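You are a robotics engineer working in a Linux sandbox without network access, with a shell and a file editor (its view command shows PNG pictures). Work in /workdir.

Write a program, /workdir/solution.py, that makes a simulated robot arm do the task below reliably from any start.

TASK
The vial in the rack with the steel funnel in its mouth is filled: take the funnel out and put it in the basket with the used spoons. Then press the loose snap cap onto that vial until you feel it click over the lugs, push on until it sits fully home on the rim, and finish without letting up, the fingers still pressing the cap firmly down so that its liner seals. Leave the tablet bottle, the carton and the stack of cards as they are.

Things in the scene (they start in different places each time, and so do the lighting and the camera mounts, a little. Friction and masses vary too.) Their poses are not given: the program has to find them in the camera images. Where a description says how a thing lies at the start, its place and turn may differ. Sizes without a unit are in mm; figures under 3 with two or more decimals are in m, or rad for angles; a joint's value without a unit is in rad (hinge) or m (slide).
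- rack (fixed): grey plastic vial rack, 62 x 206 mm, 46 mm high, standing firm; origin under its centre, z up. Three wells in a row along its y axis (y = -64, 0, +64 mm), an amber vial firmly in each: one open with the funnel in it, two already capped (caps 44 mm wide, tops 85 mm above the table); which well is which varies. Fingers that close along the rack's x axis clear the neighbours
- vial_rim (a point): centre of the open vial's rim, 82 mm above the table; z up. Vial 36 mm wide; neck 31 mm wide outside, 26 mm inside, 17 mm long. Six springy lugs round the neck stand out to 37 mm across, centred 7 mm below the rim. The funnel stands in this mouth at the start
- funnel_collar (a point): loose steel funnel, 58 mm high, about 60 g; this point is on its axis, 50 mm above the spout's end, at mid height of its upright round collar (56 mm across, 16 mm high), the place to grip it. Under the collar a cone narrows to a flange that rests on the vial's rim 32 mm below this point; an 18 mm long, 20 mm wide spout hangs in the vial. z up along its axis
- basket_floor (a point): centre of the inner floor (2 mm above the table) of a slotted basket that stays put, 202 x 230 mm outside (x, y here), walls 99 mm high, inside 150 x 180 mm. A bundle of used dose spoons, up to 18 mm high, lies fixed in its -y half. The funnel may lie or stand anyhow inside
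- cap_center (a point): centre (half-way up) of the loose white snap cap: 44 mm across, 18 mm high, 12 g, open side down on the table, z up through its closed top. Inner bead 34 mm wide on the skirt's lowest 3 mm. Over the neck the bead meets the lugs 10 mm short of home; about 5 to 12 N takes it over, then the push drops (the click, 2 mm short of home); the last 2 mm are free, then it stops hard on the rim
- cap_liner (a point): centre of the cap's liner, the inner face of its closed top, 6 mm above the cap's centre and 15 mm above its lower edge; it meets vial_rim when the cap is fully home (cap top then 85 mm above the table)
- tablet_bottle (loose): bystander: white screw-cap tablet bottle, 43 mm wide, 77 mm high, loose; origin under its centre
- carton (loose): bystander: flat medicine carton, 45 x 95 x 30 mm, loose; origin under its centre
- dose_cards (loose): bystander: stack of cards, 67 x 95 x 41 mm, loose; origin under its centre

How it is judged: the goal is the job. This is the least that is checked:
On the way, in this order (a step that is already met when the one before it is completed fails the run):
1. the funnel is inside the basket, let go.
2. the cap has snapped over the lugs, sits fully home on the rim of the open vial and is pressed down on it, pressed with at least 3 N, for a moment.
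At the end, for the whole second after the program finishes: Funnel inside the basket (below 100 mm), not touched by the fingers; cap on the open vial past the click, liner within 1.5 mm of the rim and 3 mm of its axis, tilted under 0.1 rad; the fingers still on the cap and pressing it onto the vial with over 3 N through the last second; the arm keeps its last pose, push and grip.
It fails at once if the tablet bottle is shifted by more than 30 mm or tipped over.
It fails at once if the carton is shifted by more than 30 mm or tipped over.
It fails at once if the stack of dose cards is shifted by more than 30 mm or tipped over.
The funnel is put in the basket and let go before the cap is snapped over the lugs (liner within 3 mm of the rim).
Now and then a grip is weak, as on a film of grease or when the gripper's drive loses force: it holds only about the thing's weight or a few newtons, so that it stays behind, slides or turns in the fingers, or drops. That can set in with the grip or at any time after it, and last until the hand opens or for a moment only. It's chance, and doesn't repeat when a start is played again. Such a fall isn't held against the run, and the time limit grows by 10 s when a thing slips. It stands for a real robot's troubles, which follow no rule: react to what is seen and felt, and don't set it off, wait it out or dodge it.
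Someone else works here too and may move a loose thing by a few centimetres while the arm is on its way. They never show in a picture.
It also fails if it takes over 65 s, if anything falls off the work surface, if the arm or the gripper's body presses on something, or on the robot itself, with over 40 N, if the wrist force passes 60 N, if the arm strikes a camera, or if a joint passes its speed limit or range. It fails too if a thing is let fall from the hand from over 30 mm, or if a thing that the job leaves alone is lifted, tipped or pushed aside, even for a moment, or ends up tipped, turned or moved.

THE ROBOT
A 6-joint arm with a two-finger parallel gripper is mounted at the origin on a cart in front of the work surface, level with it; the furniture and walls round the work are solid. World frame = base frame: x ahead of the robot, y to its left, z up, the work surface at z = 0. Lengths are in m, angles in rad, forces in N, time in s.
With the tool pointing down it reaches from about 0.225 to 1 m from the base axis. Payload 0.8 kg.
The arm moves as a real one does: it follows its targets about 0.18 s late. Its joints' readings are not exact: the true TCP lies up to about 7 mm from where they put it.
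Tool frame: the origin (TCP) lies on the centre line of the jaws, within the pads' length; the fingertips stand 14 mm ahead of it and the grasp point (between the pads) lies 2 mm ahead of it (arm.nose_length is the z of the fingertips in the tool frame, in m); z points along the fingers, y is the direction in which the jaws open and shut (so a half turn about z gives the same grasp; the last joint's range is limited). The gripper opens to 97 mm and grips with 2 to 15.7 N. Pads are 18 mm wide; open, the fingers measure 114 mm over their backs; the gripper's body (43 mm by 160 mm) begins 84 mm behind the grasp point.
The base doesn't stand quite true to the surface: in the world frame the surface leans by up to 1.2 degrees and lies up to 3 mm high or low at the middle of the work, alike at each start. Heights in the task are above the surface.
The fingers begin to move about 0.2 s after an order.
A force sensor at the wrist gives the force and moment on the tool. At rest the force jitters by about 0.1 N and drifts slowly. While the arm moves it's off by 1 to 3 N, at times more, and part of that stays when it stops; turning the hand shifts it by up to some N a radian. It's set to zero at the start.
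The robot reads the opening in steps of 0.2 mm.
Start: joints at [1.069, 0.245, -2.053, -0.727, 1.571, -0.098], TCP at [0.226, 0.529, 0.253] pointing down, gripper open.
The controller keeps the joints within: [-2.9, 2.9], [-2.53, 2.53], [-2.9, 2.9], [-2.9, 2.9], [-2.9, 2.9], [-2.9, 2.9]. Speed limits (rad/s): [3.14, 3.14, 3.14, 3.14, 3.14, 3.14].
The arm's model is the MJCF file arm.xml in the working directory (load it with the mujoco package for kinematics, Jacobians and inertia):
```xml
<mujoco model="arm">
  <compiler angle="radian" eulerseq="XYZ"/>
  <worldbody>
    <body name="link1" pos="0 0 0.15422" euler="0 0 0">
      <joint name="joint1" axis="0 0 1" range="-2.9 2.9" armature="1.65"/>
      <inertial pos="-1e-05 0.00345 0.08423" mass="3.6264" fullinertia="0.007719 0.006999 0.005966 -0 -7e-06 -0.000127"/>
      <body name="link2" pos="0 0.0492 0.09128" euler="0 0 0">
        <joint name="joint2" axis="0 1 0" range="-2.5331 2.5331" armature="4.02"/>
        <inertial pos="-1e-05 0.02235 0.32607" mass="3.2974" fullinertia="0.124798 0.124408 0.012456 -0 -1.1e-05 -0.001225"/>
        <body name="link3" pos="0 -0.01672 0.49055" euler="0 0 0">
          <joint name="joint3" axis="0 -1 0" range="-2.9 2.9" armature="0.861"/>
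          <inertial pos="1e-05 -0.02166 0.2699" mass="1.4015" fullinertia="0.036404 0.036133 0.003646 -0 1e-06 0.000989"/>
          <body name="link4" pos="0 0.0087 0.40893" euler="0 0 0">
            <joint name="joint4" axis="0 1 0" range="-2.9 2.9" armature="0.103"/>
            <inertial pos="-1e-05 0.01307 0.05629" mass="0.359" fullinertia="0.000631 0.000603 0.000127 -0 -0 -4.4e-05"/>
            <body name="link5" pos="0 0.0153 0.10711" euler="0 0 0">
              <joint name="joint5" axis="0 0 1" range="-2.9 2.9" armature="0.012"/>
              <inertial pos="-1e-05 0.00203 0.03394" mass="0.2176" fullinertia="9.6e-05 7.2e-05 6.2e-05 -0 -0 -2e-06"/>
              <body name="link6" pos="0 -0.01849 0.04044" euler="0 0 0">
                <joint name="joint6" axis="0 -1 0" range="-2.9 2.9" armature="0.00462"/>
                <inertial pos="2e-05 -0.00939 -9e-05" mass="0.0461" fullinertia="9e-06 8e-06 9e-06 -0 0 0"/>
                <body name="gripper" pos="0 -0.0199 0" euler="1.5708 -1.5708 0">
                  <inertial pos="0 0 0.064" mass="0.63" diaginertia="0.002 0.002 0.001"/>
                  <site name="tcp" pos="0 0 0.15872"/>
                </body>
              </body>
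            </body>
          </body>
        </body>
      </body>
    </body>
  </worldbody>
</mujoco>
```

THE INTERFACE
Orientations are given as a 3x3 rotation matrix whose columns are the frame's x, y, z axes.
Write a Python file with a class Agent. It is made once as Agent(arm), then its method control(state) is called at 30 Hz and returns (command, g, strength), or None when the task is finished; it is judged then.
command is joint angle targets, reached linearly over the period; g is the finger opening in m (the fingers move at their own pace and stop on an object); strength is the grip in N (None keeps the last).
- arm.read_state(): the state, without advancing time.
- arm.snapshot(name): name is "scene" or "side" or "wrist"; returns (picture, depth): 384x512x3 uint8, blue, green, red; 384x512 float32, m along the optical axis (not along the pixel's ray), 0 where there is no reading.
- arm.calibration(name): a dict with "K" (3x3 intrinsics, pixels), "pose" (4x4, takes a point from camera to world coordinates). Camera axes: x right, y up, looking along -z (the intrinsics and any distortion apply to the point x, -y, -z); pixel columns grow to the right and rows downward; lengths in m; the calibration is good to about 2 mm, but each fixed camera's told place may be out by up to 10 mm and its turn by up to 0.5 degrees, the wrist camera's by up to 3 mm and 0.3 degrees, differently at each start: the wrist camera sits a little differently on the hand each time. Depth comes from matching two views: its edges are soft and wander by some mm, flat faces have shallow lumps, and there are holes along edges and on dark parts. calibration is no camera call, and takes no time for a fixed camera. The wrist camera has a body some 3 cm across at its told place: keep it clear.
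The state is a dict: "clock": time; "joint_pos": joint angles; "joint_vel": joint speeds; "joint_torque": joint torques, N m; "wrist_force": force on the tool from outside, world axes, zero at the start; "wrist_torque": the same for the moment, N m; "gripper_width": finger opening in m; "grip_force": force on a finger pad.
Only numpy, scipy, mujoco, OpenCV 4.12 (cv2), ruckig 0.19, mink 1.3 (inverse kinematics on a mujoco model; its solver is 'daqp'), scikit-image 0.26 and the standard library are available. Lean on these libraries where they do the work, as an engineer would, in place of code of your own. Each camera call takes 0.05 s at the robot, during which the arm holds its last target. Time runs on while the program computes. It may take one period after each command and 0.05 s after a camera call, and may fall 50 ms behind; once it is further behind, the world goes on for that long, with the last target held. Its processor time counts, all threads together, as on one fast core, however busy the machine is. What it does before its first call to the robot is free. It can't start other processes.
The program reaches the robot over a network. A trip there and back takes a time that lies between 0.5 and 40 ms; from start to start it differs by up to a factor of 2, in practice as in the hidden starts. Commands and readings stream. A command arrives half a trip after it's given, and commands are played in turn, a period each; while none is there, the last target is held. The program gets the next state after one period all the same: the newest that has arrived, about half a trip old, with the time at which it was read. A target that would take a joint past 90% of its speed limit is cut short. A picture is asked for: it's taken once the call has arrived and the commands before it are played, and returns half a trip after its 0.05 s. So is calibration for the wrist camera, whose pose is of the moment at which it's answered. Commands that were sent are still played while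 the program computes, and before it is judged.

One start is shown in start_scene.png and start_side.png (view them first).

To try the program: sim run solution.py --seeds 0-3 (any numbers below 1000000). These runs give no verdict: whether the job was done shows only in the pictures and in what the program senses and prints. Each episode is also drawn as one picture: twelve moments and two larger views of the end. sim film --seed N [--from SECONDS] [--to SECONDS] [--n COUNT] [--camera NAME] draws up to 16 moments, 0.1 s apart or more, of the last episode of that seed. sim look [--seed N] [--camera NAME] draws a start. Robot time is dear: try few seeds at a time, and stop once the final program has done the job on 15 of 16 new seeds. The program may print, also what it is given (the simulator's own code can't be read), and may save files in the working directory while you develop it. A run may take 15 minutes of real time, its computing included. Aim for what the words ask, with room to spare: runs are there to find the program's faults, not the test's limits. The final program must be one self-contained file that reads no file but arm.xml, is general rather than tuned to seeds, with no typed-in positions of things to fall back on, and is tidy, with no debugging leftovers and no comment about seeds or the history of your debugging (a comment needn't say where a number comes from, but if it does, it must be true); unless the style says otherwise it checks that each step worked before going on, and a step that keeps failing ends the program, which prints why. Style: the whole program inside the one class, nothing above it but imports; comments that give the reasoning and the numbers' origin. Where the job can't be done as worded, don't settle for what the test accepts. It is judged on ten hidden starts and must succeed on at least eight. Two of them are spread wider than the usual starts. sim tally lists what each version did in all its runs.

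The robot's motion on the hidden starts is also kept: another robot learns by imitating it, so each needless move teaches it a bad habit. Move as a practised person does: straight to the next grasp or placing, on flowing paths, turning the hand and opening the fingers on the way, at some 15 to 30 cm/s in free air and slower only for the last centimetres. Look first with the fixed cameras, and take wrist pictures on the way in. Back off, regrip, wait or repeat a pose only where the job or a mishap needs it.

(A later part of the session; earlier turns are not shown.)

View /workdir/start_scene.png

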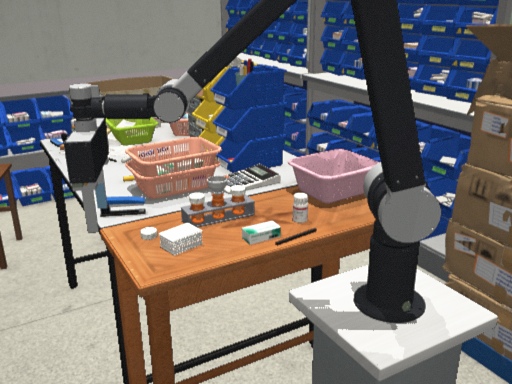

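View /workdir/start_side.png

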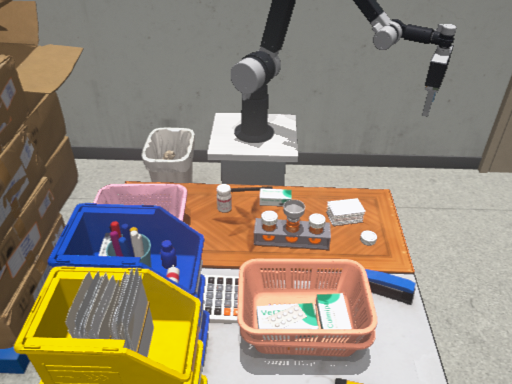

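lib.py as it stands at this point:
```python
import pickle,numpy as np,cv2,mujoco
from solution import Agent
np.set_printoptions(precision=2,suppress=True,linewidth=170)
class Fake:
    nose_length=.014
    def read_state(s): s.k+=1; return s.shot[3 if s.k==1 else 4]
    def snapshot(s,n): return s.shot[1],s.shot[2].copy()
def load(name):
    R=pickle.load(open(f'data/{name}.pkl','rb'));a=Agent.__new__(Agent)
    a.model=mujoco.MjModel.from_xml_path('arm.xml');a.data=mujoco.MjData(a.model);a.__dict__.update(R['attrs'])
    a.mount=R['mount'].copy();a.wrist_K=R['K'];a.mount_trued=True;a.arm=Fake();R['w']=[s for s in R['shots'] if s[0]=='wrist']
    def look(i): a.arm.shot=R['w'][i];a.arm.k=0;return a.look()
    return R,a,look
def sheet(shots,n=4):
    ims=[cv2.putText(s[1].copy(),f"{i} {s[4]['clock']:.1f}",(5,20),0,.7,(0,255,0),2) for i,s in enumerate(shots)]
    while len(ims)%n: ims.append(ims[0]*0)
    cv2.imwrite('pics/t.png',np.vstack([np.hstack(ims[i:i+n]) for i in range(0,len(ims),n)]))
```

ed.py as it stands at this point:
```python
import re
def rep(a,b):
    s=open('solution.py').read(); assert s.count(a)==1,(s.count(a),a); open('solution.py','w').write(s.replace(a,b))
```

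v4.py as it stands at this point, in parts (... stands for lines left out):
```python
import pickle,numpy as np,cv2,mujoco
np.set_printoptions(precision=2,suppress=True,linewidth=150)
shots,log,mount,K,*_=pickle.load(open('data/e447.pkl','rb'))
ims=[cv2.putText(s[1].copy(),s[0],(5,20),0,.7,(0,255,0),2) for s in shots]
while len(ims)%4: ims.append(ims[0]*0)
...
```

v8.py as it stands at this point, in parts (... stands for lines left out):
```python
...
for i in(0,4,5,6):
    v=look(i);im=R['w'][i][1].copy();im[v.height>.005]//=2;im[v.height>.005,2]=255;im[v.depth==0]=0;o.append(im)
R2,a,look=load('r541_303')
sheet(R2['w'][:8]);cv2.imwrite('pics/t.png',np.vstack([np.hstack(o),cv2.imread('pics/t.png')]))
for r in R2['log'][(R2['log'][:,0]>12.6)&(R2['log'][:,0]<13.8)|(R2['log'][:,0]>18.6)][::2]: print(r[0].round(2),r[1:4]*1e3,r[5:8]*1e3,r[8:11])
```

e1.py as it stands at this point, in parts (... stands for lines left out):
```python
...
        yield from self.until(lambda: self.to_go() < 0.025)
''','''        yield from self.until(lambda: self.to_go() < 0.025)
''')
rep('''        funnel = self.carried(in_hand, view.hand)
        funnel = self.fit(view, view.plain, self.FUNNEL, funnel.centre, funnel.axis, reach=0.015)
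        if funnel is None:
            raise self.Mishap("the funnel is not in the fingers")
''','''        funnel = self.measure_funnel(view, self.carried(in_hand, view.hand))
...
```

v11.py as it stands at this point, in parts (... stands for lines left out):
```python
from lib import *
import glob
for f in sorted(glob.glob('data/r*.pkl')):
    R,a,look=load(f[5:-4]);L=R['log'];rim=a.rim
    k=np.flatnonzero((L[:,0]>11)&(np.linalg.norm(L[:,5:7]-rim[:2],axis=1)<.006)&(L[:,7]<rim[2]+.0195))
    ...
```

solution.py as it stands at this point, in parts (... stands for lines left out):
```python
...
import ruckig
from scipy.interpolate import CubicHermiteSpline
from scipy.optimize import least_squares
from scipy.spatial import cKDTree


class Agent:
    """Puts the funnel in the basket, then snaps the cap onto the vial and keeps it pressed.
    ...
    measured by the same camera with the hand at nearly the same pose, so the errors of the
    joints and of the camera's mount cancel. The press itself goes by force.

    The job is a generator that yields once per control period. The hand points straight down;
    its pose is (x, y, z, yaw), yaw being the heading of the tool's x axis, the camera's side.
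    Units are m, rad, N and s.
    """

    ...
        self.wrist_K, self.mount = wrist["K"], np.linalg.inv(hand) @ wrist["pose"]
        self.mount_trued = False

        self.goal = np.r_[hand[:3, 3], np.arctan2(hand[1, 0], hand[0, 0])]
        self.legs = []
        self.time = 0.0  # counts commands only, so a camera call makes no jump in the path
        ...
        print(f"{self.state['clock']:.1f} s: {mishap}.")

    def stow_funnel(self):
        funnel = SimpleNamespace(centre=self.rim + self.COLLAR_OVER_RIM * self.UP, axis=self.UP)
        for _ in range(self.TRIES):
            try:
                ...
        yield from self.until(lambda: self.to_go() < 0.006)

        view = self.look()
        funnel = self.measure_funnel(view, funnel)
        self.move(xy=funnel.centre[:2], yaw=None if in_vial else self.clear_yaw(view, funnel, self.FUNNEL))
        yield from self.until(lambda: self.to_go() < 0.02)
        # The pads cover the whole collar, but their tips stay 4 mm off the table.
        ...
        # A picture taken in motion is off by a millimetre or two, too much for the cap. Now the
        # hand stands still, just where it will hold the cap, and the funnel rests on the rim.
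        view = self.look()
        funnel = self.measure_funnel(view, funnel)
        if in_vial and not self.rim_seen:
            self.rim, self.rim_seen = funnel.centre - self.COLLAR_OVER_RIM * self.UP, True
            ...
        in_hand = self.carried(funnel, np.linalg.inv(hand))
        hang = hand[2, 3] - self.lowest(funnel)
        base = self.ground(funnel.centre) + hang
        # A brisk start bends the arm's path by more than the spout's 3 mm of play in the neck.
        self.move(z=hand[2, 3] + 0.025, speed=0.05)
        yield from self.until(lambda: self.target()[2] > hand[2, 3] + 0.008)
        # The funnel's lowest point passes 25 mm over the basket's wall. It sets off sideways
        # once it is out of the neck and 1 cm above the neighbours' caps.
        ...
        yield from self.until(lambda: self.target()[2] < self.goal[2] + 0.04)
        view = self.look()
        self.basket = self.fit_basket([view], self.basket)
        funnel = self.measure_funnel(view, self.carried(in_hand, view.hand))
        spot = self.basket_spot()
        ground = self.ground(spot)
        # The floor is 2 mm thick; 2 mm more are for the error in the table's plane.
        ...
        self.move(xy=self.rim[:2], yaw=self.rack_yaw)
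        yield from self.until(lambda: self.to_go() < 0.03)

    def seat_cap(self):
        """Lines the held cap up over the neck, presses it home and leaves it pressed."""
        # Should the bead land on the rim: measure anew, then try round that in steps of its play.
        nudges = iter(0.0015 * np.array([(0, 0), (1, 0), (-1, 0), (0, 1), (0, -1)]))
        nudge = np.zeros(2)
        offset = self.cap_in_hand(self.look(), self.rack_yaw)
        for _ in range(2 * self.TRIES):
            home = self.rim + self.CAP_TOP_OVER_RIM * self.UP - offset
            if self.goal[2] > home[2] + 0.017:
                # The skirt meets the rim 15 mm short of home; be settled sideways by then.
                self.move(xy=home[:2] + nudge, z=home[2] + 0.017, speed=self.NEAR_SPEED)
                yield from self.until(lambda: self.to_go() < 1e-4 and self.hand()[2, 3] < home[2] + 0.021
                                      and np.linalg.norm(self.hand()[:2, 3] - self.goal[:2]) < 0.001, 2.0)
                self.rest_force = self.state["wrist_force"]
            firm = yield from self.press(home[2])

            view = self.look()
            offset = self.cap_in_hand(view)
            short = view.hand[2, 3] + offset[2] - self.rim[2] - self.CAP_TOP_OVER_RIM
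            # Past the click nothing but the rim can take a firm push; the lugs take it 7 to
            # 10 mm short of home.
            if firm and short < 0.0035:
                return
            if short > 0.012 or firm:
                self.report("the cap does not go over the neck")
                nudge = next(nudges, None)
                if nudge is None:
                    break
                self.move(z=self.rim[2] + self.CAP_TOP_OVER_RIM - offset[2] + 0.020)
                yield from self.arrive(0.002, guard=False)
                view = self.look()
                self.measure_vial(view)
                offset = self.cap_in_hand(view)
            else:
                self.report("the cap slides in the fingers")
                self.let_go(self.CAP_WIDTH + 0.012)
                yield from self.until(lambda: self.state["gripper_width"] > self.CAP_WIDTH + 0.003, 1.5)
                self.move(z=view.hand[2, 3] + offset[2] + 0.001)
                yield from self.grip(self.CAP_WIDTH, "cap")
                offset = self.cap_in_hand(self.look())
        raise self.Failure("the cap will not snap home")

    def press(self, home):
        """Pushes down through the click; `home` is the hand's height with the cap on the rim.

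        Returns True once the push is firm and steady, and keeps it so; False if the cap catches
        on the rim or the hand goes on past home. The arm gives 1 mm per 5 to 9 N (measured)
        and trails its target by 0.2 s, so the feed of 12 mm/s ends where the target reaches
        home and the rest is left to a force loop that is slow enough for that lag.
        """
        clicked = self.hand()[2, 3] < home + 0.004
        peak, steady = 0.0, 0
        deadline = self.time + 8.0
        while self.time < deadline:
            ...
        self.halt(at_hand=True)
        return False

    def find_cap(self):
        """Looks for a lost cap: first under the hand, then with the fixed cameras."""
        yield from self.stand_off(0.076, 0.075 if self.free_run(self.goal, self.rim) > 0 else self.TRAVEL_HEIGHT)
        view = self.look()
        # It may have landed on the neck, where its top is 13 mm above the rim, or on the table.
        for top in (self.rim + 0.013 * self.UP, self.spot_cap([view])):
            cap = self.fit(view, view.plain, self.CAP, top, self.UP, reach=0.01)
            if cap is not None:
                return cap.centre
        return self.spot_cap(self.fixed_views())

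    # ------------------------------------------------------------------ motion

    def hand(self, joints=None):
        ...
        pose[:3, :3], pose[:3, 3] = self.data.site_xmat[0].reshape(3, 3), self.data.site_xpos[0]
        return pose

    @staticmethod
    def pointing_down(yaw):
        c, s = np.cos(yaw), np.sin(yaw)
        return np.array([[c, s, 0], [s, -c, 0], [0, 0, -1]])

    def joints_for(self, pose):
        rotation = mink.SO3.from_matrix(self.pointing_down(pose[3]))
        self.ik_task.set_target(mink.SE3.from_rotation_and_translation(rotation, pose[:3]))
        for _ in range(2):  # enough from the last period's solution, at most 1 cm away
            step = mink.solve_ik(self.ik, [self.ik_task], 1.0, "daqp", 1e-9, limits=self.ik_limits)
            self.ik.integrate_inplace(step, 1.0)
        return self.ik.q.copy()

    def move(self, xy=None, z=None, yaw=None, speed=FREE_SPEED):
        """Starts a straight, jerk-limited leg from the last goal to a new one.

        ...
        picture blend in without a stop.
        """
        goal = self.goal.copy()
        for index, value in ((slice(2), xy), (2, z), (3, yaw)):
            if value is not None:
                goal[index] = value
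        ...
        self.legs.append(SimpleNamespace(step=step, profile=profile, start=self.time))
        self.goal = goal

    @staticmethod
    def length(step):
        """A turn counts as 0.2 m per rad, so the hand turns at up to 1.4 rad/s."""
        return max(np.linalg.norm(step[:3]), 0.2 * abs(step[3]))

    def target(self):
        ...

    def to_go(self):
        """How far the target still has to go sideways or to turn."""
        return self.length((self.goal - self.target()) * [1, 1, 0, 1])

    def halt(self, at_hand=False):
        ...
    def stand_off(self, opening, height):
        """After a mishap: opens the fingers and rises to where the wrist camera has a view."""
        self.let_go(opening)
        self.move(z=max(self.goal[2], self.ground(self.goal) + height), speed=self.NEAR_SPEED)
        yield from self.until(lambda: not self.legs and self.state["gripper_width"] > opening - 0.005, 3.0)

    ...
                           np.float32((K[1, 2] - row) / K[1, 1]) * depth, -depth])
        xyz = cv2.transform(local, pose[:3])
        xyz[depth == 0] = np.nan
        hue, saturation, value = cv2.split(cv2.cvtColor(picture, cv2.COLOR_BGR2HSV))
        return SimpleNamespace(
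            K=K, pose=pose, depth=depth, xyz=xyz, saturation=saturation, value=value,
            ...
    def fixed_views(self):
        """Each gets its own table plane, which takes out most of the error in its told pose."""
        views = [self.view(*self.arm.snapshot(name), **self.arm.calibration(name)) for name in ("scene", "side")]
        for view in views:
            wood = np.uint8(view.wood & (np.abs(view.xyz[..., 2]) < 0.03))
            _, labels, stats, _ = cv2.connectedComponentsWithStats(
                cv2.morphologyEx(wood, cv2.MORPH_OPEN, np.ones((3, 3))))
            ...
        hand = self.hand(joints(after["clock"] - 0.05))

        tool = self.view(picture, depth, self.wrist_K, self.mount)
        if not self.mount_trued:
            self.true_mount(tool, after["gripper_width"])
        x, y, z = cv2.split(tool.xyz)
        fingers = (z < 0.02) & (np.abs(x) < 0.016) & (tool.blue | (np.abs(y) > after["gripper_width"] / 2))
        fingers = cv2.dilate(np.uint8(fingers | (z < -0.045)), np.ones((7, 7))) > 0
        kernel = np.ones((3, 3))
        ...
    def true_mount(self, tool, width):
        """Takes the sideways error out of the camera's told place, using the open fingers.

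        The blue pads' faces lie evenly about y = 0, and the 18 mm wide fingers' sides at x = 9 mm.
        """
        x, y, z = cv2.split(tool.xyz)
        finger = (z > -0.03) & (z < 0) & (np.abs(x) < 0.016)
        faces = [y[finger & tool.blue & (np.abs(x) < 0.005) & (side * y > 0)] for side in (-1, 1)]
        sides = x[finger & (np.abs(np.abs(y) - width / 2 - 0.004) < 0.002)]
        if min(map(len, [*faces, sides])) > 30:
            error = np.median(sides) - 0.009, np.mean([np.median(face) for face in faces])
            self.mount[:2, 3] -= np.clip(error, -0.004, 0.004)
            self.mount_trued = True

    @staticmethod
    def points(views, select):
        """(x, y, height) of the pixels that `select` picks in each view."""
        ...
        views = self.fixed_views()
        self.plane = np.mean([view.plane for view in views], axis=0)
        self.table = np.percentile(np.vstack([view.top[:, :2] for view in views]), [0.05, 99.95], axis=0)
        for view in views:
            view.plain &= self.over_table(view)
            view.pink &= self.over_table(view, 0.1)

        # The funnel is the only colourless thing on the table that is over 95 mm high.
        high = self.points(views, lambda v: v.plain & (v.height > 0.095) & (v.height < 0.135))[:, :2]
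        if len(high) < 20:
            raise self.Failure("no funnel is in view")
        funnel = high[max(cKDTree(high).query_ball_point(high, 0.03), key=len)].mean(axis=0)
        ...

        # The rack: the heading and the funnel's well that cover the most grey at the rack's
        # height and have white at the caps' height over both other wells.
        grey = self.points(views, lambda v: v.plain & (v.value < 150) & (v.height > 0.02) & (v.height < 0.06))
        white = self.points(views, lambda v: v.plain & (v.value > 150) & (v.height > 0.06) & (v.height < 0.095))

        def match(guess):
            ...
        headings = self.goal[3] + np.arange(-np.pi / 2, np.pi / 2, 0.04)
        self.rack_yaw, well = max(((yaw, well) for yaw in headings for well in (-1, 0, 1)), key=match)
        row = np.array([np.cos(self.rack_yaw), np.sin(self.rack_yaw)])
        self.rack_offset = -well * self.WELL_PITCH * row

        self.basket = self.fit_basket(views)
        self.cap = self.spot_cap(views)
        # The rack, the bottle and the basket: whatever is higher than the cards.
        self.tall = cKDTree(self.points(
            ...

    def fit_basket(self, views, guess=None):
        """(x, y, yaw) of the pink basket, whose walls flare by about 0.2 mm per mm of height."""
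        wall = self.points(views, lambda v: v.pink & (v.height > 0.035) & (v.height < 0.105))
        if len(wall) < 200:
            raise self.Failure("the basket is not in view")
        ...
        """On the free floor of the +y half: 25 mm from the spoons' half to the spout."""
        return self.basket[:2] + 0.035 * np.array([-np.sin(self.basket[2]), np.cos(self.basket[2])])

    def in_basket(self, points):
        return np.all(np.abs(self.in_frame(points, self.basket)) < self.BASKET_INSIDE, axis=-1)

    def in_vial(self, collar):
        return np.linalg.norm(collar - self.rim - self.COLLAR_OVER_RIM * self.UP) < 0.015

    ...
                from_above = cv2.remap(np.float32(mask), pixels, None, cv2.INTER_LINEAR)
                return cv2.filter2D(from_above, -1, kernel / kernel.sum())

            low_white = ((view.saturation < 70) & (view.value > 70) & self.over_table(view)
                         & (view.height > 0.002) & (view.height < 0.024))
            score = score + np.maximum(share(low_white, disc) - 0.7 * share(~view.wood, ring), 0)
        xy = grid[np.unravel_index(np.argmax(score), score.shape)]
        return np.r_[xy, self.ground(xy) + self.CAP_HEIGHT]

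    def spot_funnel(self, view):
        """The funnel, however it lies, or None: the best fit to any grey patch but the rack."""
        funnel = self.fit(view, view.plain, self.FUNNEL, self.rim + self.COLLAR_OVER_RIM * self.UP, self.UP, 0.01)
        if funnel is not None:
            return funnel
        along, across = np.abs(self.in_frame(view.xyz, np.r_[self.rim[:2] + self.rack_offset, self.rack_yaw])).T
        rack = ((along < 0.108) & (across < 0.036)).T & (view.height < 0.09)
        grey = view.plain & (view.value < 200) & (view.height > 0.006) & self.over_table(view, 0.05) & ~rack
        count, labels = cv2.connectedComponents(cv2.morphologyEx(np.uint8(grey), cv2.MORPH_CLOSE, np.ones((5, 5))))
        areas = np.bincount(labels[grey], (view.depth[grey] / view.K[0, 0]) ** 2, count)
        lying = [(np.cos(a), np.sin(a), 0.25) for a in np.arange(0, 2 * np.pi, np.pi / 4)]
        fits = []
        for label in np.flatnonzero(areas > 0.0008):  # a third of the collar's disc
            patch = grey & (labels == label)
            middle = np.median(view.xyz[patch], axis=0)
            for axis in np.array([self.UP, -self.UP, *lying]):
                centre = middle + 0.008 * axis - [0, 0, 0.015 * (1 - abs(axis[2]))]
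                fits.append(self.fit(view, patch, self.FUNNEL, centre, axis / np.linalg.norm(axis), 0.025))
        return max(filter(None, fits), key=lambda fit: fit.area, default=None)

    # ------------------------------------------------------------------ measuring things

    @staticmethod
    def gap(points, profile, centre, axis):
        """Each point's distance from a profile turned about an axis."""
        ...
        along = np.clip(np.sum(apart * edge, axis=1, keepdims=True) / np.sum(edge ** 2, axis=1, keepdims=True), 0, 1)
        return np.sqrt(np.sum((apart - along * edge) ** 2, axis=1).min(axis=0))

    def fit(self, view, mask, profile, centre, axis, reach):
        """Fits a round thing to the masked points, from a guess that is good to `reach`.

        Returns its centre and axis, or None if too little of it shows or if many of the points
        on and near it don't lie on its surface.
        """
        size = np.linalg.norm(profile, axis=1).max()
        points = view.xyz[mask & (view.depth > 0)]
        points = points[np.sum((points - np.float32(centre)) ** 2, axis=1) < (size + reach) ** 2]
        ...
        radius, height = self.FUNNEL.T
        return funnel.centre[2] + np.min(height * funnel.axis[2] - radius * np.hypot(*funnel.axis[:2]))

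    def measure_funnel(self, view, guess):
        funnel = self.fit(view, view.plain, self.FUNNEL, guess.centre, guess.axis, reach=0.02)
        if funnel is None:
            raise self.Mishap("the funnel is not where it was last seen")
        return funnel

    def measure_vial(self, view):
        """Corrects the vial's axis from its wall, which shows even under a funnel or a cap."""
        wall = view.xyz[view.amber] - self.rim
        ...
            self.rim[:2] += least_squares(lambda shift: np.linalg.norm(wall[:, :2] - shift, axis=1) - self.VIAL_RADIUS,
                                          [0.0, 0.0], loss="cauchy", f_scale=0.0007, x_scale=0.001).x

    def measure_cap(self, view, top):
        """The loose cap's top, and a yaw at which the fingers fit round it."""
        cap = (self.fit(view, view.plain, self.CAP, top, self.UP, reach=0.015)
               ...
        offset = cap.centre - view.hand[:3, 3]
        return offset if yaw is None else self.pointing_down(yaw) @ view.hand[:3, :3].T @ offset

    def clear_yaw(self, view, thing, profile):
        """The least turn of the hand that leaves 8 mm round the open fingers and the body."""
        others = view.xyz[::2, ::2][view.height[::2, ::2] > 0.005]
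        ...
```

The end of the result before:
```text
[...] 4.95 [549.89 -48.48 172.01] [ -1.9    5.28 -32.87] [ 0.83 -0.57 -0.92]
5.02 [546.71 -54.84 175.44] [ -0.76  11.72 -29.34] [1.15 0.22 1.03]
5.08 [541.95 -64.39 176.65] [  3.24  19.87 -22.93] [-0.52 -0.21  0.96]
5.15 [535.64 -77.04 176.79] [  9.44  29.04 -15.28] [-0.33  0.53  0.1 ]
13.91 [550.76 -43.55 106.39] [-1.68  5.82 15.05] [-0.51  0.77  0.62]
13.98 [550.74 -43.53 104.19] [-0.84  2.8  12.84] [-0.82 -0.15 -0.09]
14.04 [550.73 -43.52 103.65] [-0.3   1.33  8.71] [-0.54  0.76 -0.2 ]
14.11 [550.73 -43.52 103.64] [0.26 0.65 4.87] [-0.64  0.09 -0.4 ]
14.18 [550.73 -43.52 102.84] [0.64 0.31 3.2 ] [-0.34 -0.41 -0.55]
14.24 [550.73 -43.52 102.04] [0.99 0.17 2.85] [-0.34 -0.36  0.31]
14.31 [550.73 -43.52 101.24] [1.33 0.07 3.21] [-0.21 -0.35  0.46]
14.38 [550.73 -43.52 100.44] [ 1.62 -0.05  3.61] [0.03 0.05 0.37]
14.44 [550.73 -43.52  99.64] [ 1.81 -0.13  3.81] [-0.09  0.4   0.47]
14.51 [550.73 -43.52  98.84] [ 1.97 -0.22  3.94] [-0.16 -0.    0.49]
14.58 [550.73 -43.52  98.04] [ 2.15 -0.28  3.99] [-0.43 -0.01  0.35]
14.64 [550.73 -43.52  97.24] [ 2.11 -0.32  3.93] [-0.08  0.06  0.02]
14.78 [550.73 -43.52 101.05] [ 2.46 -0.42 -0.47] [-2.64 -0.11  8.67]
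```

```bash
cd /workdir; cat > v12.py <<'E'
from lib import *
import mink
from scipy.signal import lfilter
shots,log,mount,K,*_=pickle.load(open('data/e447.pkl','rb'))
m=mujoco.MjModel.from_xml_path('arm.xml')
cfg=mink.Configuration(m);cfg.update(log[0][2]['joint_pos']);task=mink.FrameTask('tcp','site',1,.3);Q=[]
for t,p,s,_ in log:
    c,n=np.cos(p[3]),np.sin(p[3]);T=np.eye(4);T[:3,:3]=[[c,n,0],[n,-c,0],[0,0,-1]];T[:3,3]=p[:3];task.set_target(mink.SE3.from_matrix(T))
    for _ in range(3):cfg.integrate_inplace(mink.solve_ik(cfg,[task],1,'daqp',1e-9),1)
    Q.append(cfg.q.copy())
Q=np.array(Q);M=np.array([l[2]['joint_pos'] for l in log]);C=np.array([l[2]['clock'] for l in log]);TQ=np.array([l[2]['joint_torque'] for l in log])
tt=np.arange(0,36,.002);rows=[]
for j in range(4):
    u=np.interp(tt-.105,C,Q[:,j])-Q[0,j];al=np.exp(-.002/.097);y=lfilter([1-al],[1,-al],u)+Q[0,j];P=np.interp(C,tt,y);e=P-M[:,j];v=np.gradient(P,C)
    im=np.full((360,2000,3),255,np.uint8);cv2.line(im,(0,180),(2000,180),(200,200,200))
    for t in range(36):cv2.putText(im,str(t),(t*55,12),0,.4,(0,0,0))
    for y in(80,280):cv2.line(im,(0,y),(2000,y),(230,230,230))
    def pl(y,c):cv2.polylines(im,[np.int32(np.c_[C*55,180-y]*4)],False,c,1,cv2.LINE_AA,2)
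    pl(e*1e4,(0,0,255));pl(v*300,(255,0,0));rows.append(im)
cv2.imwrite('pics/t.png',np.vstack(rows))
E
python v12.py
```

View /workdir/pics/t.png

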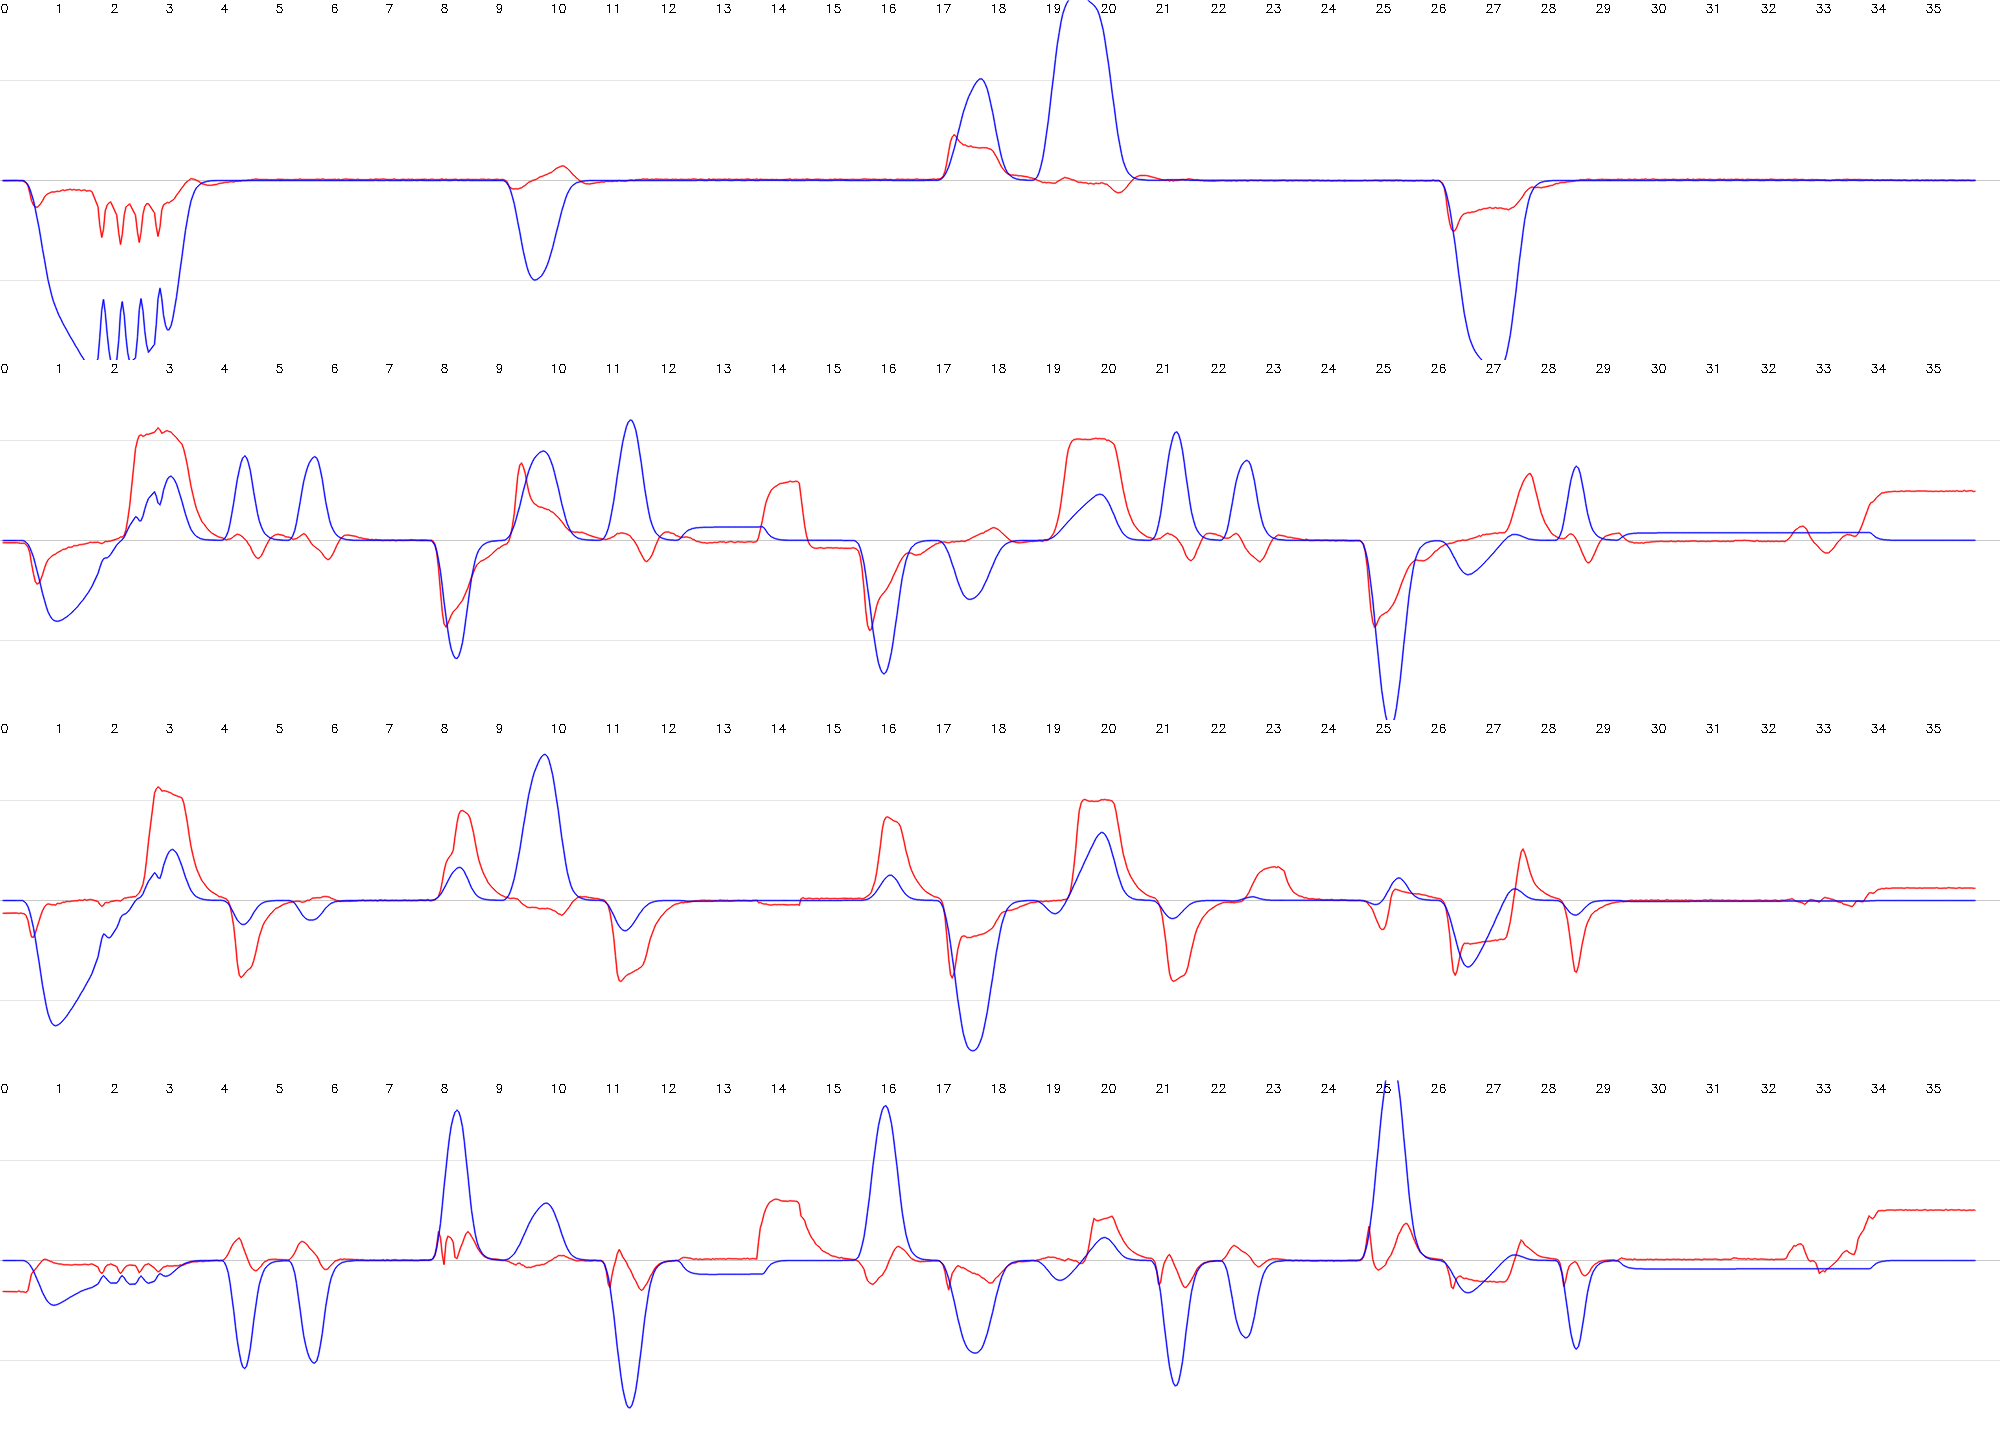

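```bash
cd /workdir; cat > e3.py <<'E'
from ed import rep
def sect(a,b,new):
    s=open('solution.py').read();i=s.index(a);j=s.index(b,i);open('solution.py','w').write(s[:i]+new+s[j:])
sect('    def seat_cap','    def press','''    def seat_cap(self):
        """Lines the held cap up over the neck, presses it home and leaves it pressed."""
        # Should the bead land on the rim: measure anew, then try round that in steps of its play.
        nudges = 0.0015 * np.array([(0, 0), (0, 0), (1, 0), (-1, 0), (0, 1), (0, -1)])
        misses = 0
        cap = self.cap_in_hand(self.look(), SimpleNamespace(centre=np.zeros(3), axis=-self.UP))
        on_neck = False
        for _ in range(2 * self.TRIES):
            if not on_neck:
                # If the cap has turned between the pads, the hand leans to make it level again.
                pitch = np.arctan2(cap.axis[0], -cap.axis[2])
                self.move(pitch=pitch if abs(pitch) > 0.05 else 0.0)
            home = self.rim + self.CAP_TOP_OVER_RIM * self.UP - self.rotation(self.goal) @ cap.centre
            if not on_neck:
                # The skirt meets the rim 15 mm short of home, with 1.5 mm of play. Friction keeps
                # the moving arm up to 2 mm off its path, so it has to settle just above that.
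                self.move(xy=home[:2] + nudges[misses], z=home[2] + 0.017, speed=self.NEAR_SPEED)
                yield from self.until(lambda: not self.legs and np.all(
                    np.abs(self.hand()[:3, 3] - self.goal[:3]) < [0.0005, 0.0005, 0.001]), 2.5)
                self.rest_force = self.state["wrist_force"]
            firm = yield from self.press(home[2])

            view = self.look()
            cap = self.cap_in_hand(view, cap)
            seen = self.carried(cap, view.hand)
            short = seen.centre[2] - self.rim[2] - self.CAP_TOP_OVER_RIM
            level = np.hypot(*seen.axis[:2]) < 0.07
            # Past the click nothing but the rim can take a firm push; the lugs take it 7 to
            # 10 mm short of home.
            if firm and level and short < 0.0035:
                return
            on_neck = short < 0.0035 or (short < 0.012 and not firm)
            if on_neck:
                self.report("the cap slides in the fingers")
                self.let_go(self.CAP_WIDTH + 0.012)
                yield from self.until(lambda: self.state["gripper_width"] > self.CAP_WIDTH + 0.003, 1.5)
                self.move(xy=self.rim[:2], z=seen.centre[2] + 0.001, pitch=0.0)
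                yield from self.grip(self.CAP_WIDTH, "cap")
                cap = self.cap_in_hand(self.look(), SimpleNamespace(centre=np.zeros(3), axis=-self.UP))
            else:
                self.report("the cap does not go over the neck")
                misses += 1
                if misses == len(nudges):
                    break
                self.move(z=view.hand[2, 3] - short + 0.022)
                yield from self.until(lambda: self.hand()[2, 3] > self.goal[2] - 0.002, 1.5)
                view = self.look()
                self.measure_vial(view)
                cap = self.cap_in_hand(view, cap)
        raise self.Failure("the cap will not snap home")

''')
sect('    def find_cap','    # ------------------------------------------------------------------ motion','''    def find_cap(self):
        """Looks for a lost cap: first under the hand, then with the fixed cameras."""
        by_tall_things = self.free_run(self.goal, self.rim) == 0
        yield from self.stand_off(0.076, 0.15 if by_tall_things else 0.075)
        cap = self.loose_cap(self.look())
        return self.spot_cap(self.fixed_views()) if cap is None else cap.centre

''')
sect('    @staticmethod\n    def pointing_down','        self.ik_task.set_target','''    @staticmethod
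    def rotation(pose):
        return Rotation.from_euler("ZXY", [pose[3], np.pi, pose[4]]).as_matrix()

    def joints_for(self, pose):
        rotation = mink.SO3.from_matrix(self.rotation(pose))
''')
rep("from scipy.spatial import cKDTree\n","from scipy.spatial import cKDTree\nfrom scipy.spatial.transform import Rotation\n")
rep("np.arctan2(hand[1, 0], hand[0, 0])]","np.arctan2(hand[1, 0], hand[0, 0]), 0.0]")
rep("yaw=None, speed=FREE_SPEED","yaw=None, pitch=None, speed=FREE_SPEED")
rep("(2, z), (3, yaw))","(2, z), (3, yaw), (4, pitch))")
rep("0.2 * abs(step[3]))","0.2 * np.linalg.norm(step[3:]))")
rep("[1, 1, 0, 1]","[1, 1, 0, 1, 1]")
rep("self.ground(self.goal) + height), speed","self.ground(self.goal) + height), pitch=0.0, speed")
rep('''The hand points straight down;
    its pose is (x, y, z, yaw), yaw being the heading of the tool's x axis, the camera's side.
    Units are m, rad, N and s.''','''The hand points down; its pose
    is (x, y, z, yaw, pitch): yaw is the heading of the tool's x axis, the camera's side, and
    pitch a lean about the jaws' axis. Units are m, rad, N and s.''')
rep('''        # A brisk start bends the arm's path by more than the spout's 3 mm of play in the neck.
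        self.move(z=hand[2, 3] + 0.025, speed=0.05)
''','''        # As the joints reverse, friction pulls the hand 3 mm towards the base (measured), which
        # is all the play the spout has in the neck. So the first stretch is slow and aims out.
        outward = 0.003 * self.goal[:2] / np.linalg.norm(self.goal[:2])
        self.move(xy=self.goal[:2] + outward, z=hand[2, 3] + 0.02, speed=0.05)
''')
rep('''        funnel = self.measure_funnel(view, funnel)
        self.move(xy=funnel.centre[:2], yaw=None''','''        funnel = self.fit(view, view.plain, self.FUNNEL, funnel, reach=0.025)
        if funnel is None:
            raise self.Mishap("the funnel is not where it was seen")
        self.move(xy=funnel.centre[:2], yaw=None''')
rep('''        funnel = self.measure_funnel(view, funnel)
        if in_vial and''','''        funnel = self.fit(view, view.plain, self.FUNNEL, funnel, reach=0.01) or funnel
        if in_vial and''')
rep('''        funnel = self.measure_funnel(view, self.carried(in_hand, view.hand))
''','''        funnel = self.carried(in_hand, view.hand)
        funnel = self.fit(view, view.plain, self.FUNNEL, funnel, reach=0.02) or funnel
''')
sect('    def measure_funnel','    def measure_vial','')
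sect('    def measure_cap','    def clear_yaw','''    def loose_cap(self, view):
        """The cap anywhere in a wrist view, or None: on the table, or on top of the vials."""
        perched = view.xyz[view.plain & self.over_rack(view) & (view.height > 0.09) & (view.height < 0.115)]
        top = np.median(perched, axis=0) if len(perched) > 500 else self.spot_cap([view])
        return self.fit(view, view.plain, self.CAP, self.upright(top), reach=0.015)

    def measure_cap(self, view, top):
        """The loose cap's top, and a yaw at which the fingers fit round it."""
        cap = self.fit(view, view.plain, self.CAP, self.upright(top), reach=0.02) or self.loose_cap(view)
        if cap is None or cap.centre[2] < self.ground(cap.centre) + self.CAP_HEIGHT / 2:
            self.not_cap.append(top[:2])
            raise self.Mishap("no cap with its top up shows where it was seen")
        return cap.centre, self.clear_yaw(view, cap, self.CAP)

    def cap_in_hand(self, view, last):
        """The held cap's pose in the tool frame; it may have slid or turned since `last`."""
        for turn in (0.0, 0.5, -0.5):
            guess = self.carried(last, view.hand)
            guess.axis = Rotation.from_rotvec(turn * view.hand[:3, 1]).apply(guess.axis)
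            cap = self.fit(view, view.plain, self.CAP, guess, reach=0.018)
            if cap is not None:
                return self.carried(cap, np.linalg.inv(view.hand))
        # The opening says that it is still held, and letting go here would drop it.
        raise self.Failure("the cap can't be made out between the fingers")

''')
rep('''    def fit(self, view, mask, profile, centre, axis, reach):''','''    def upright(self, centre):
        return SimpleNamespace(centre=centre, axis=self.UP)

    def fit(self, view, mask, profile, guess, reach):''')
rep('''        size = np.linalg.norm(profile''','''        centre, axis = guess.centre, guess.axis
        size = np.linalg.norm(profile''')
rep("SimpleNamespace(centre=self.rim + self.COLLAR_OVER_RIM * self.UP, axis=self.UP)","self.upright(self.rim + self.COLLAR_OVER_RIM * self.UP)")
sect('    def spot_funnel','    # ------------------------------------------------------------------ measuring','''    def spot_funnel(self, view):
        """The funnel, however it lies, or None: the best fit to any grey patch but the rack."""
        funnel = self.fit(view, view.plain, self.FUNNEL, self.upright(self.rim + self.COLLAR_OVER_RIM * self.UP), 0.01)
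        if funnel is not None:
            return funnel
        rack = self.over_rack(view) & (view.height < 0.09)
        grey = view.plain & (view.height > 0.006) & self.over_table(view) & ~rack
        count, labels = cv2.connectedComponents(cv2.morphologyEx(np.uint8(grey), cv2.MORPH_CLOSE, np.ones((5, 5))))
        areas = np.bincount(labels[grey], (view.depth[grey] / view.K[0, 0]) ** 2, count)
        # On its side it rests on the collar, its axis level or up to 0.4 rad above that.
        lying = [(np.cos(a), np.sin(a), 0.25) for a in np.arange(0, 2 * np.pi, np.pi / 4)]
        fits = []
        for label in np.flatnonzero(areas > 0.0008):  # a third of the collar's disc
            patch = grey & (labels == label)
            middle = np.median(view.xyz[patch], axis=0)
            for axis in np.array([self.UP, -self.UP, *lying]):
                # What shows lies on the spout's side of the collar and, lying, above the axis.
                centre = middle + 0.008 * axis - 0.015 * (1 - abs(axis[2])) * self.UP
                guess = SimpleNamespace(centre=centre, axis=axis / np.linalg.norm(axis))
                fits.append(self.fit(view, patch, self.FUNNEL, guess, reach=0.025))
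        return max(filter(None, fits), key=lambda fit: fit.area, default=None)

''')
rep('''    def in_vial(self''','''    def over_rack(self, view):
        """The rack is 206 by 62 mm; 5 mm more all round are for the error in its heading."""
        local = self.in_frame(view.xyz, np.r_[self.rim[:2] + self.rack_offset, self.rack_yaw])
        return np.all(np.abs(local) < [0.108, 0.036], axis=-1)

    def in_vial(self''')
sect('        hue, saturation, value =','    @staticmethod\n    def level','''        hue, saturation, _ = cv2.split(cv2.cvtColor(picture, cv2.COLOR_BGR2HSV))
        pink = ((hue >= 152) | (hue <= 4)) & (saturation > 42) & (saturation < 105)
        return SimpleNamespace(
            K=K, pose=pose, depth=depth, xyz=xyz, pink=pink,
            wood=(hue >= 9) & (hue <= 18) & (saturation > 110),
            amber=(hue <= 20) & (saturation > 120),
            plain=(saturation < 85) & ~pink)  # white or grey; warm light takes white up to 55

''')
rep('''        if not self.mount_trued:
            self.true_mount(tool, after["gripper_width"])
''','''        if not self.mount_trued:  # only ever once: all later pictures must share its error
            self.true_mount(tool, after["gripper_width"])
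            self.mount_trued = True
''')
rep('''(tool.blue | (np.abs(y) > after["gripper_width"] / 2))''','''(np.abs(y) > after["gripper_width"] / 2 - 0.0015)''')
rep("The blue pads' faces","The pads' faces")
rep('''finger & tool.blue & (np.abs(x) < 0.005)''','''finger & (np.abs(x) < 0.004)''')
rep('''            self.mount_trued = True

    @staticmethod''','''
    @staticmethod''')
sect('        for view in views:\n            view.plain &=','        if len(high)','''        self.basket = self.fit_basket(views)
        for view in views:
            view.plain &= self.over_table(view)

        # Apart from the basket, the funnel is the only thing on the table over 95 mm high.
        high = self.points(views, lambda v: v.plain & (v.height > 0.095) & (v.height < 0.135))[:, :2]
        high = high[~self.in_basket(high, margin=0.03)]
''')
rep("v.plain & (v.value < 150) & ","v.plain & ")
rep("v.plain & (v.value > 150) & ","v.plain & ")
rep('''        self.basket = self.fit_basket(views)
        self.cap = self.spot_cap(views)''','''        self.not_cap = []  # places where the wrist camera found none
        self.cap = self.spot_cap(views)''')
rep('''    def in_basket(self, points):''','''    def in_basket(self, points, margin=0.0):''')
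rep("< self.BASKET_INSIDE, axis","< self.BASKET_INSIDE + margin, axis")
rep("v.pink & (v.height > 0.035) & (v.height < 0.105))","v.pink & self.over_table(v, 0.05) & (v.height > 0.035) & (v.height < 0.105))")
sect('            low_white = ','        xy = grid[','''            low_white = view.plain & self.over_table(view) & (view.height > 0.002) & (view.height < 0.024)
            clutter = 0.7 * share(~view.wood, ring) + 2 * share(view.height > 0.026, disc)
            score = score + np.maximum(share(low_white, disc) - clutter, 0)
        for place in self.not_cap:
            score[np.linalg.norm(grid - place, axis=2) < 0.02] = 0
        self.dbg = score
''')
E
python e3.py
python - <<'E'
s=open('wrap.txt').read()
s=s.replace("def fit(s, view, mask, profile, centre, axis, reach):","def fit(s, view, mask, profile, guess, reach):\n        centre=guess.centre").replace("profile, centre, axis, reach)","profile, guess, reach)").replace("s.target(),","s.target()[:4],").replace("if reach<0.025 or r","if reach<0.025 or mask is view.plain or r").replace("ax{r.axis[:2]*100}","ax{r.axis*100}")
open('wrap.txt','w').write(s)
E
cat > v13.py <<'E'
from lib import *
import glob
for f in sorted(glob.glob('data/r*.pkl')):
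    R,a,look=load(f[5:-4]);old=dict(R['attrs']);S={s[0]:s for s in R['shots'][:2]}
    class F:
        snapshot=lambda s,n:(S[n][1],S[n][2]);calibration=lambda s,n:S[n][5]
    a.arm=F();a.goal=np.array([0,0,0,1.167,0]);a.survey();cap=a.cap
    def two():
        T=a.dbg.copy();i,j=np.unravel_index(T.argmax(),T.shape);m=T.max();T[max(i-15,0):i+15,max(j-15,0):j+15]=0;return f'{m:.2f}/{T.max():.2f}'
    o=[two()];V=a.fixed_views()
    for v in V: a.spot_cap([v]);o.append(two())
    s=R['w'][0];m0=a.mount.copy();a.true_mount(a.view(s[1],s[2],a.wrist_K,a.mount),s[4]['gripper_width'])
    print(f[5:-4],((a.rim-old['rim'])*1e3).round(),round(a.rack_yaw-old['rack_yaw'],2),((a.rack_offset-old['rack_offset'])*1e3).round(),((a.basket-old['basket'])*1e3).round(),((cap-old['cap'])*1e3).round(),*o,(a.mount-m0)[:2,3]*1e3)
E
python v13.py
```

```text
r371_285 [1. 2. 6.] -0.0 [ 0. -0.] [8. 3. 2.] [0. 0. 0.] 1.61/0.79 0.89/0.79 0.80/0.58 [-0.   -0.06]
r381_213 [1. 3. 2.] 0.0 [ 0. -0.] [10. -1. 50.] [ 0.  0. -0.] 1.66/0.82 0.86/0.82 0.85/0.57 [ 0.01 -0.01]
r387_356 [ 7. 15.  4.] -0.04 [ 3. -0.] [12.  9. 39.] [ 0. -0.  0.] 1.74/0.85 0.89/0.85 0.88/0.48 [-0. -0.]
r388_217 [ 2. -0. -5.] 0.0 [0. 0.] [  7.   6. -16.] [0. 0. 0.] 1.76/0.85 0.87/0.85 0.93/0.59 [1.04 1.02]
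r407_178 [-8.  4.  5.] -0.12 [-8. -1.] [  8.   7. -18.] [ 3.  0. -0.] 1.42/0.81 0.87/0.81 0.99/0.46 [-0.05  0.01]
r424_382 [-7.  5. -2.] 0.0 [-0.  0.] [-1. -2. 12.] [ 3. -3.  0.] 1.61/0.85 0.88/0.85 0.98/0.60 [-0.97  0.05]
r440_216 [-5.  5. -3.] 0.04 [ 3. -0.] [ 2. -1.  6.] [0. 0. 0.] 1.51/0.85 0.85/0.85 0.67/0.60 [-0.14 -0.  ]
r442_276 [-1.  4. -2.] 0.04 [ 3. -0.] [ 4. -2.  0.] [ 0.  0. -0.] 1.75/0.85 0.88/0.85 0.99/0.59 [-0.    0.01]
r443_369 [-2. 11.  1.] 0.04 [3. 0.] [ 5.  2. -8.] [ 0. -0.  0.] 1.85/0.85 0.87/0.85 0.99/0.55 [-0.01  0.  ]
r446_248 [-3.  1.  0.] -0.0 [ 0. -0.] [ 2. -8.  1.] [ 0.  0. -0.] 1.66/0.82 0.86/0.82 0.88/0.58 [ 0.01 -0.  ]
r447_199 [-5.  2.  6.] -0.0 [0. 0.] [ 3.  1. 36.] [0. 0. 0.] 1.67/0.83 0.86/0.83 0.99/0.57 [-0.03 -0.01]
r452_290 [2. 9. 8.] -0.0 [ 0. -0.] [  4.   1. -15.] [ 2.  0. -0.] 1.77/0.83 0.87/0.83 0.99/0.63 [-1.11 -0.03]
r470_273 [2. 5. 1.] 0.0 [0. 0.] [11. -3. -5.] [0. 0. 0.] 1.85/0.86 0.87/0.83 0.99/0.64 [-0.47 -0.  ]
r475_282 [-1. -3. 11.] -0.04 [3. 0.] [  6.  -2. -15.] [ 0.  0. -0.] 1.80/0.85 0.87/0.85 0.99/0.60 [-0.14  0.01]
r493_367 [-7.  5.  5.] -0.0 [0. 0.] [  3.  -1. -25.] [3. 0. 0.] 1.71/0.73 0.85/0.73 0.87/0.57 [-0.04 -0.02]
r541_303 [-8. 13. -6.] -0.0 [ 0. -0.] [  1.   7. -27.] [3. 0. 0.] 1.82/0.79 0.86/0.79 0.98/0.58 [ 0.01 -0.01]
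r553_208 [-6.  2. 12.] -0.0 [0. 0.] [-1. -2.  2.] [ 0. -0. -0.] 1.82/0.84 0.85/0.84 1.00/0.61 [ 0.02 -0.01]
r568_263 [-8.  6.  1.] -0.0 [0. 0.] [ 1.  4. 20.] [0. 0. 0.] 1.86/0.80 0.87/0.80 1.00/0.62 [0.11 0.1 ]
r576_391 [ 3.  3. -1.] 0.0 [-0. -0.] [ 9. 12. 46.] [ 3.  0. -0.] 1.18/0.85 0.85/0.85 0.77/0.55 [ 0.41 -0.09]
```

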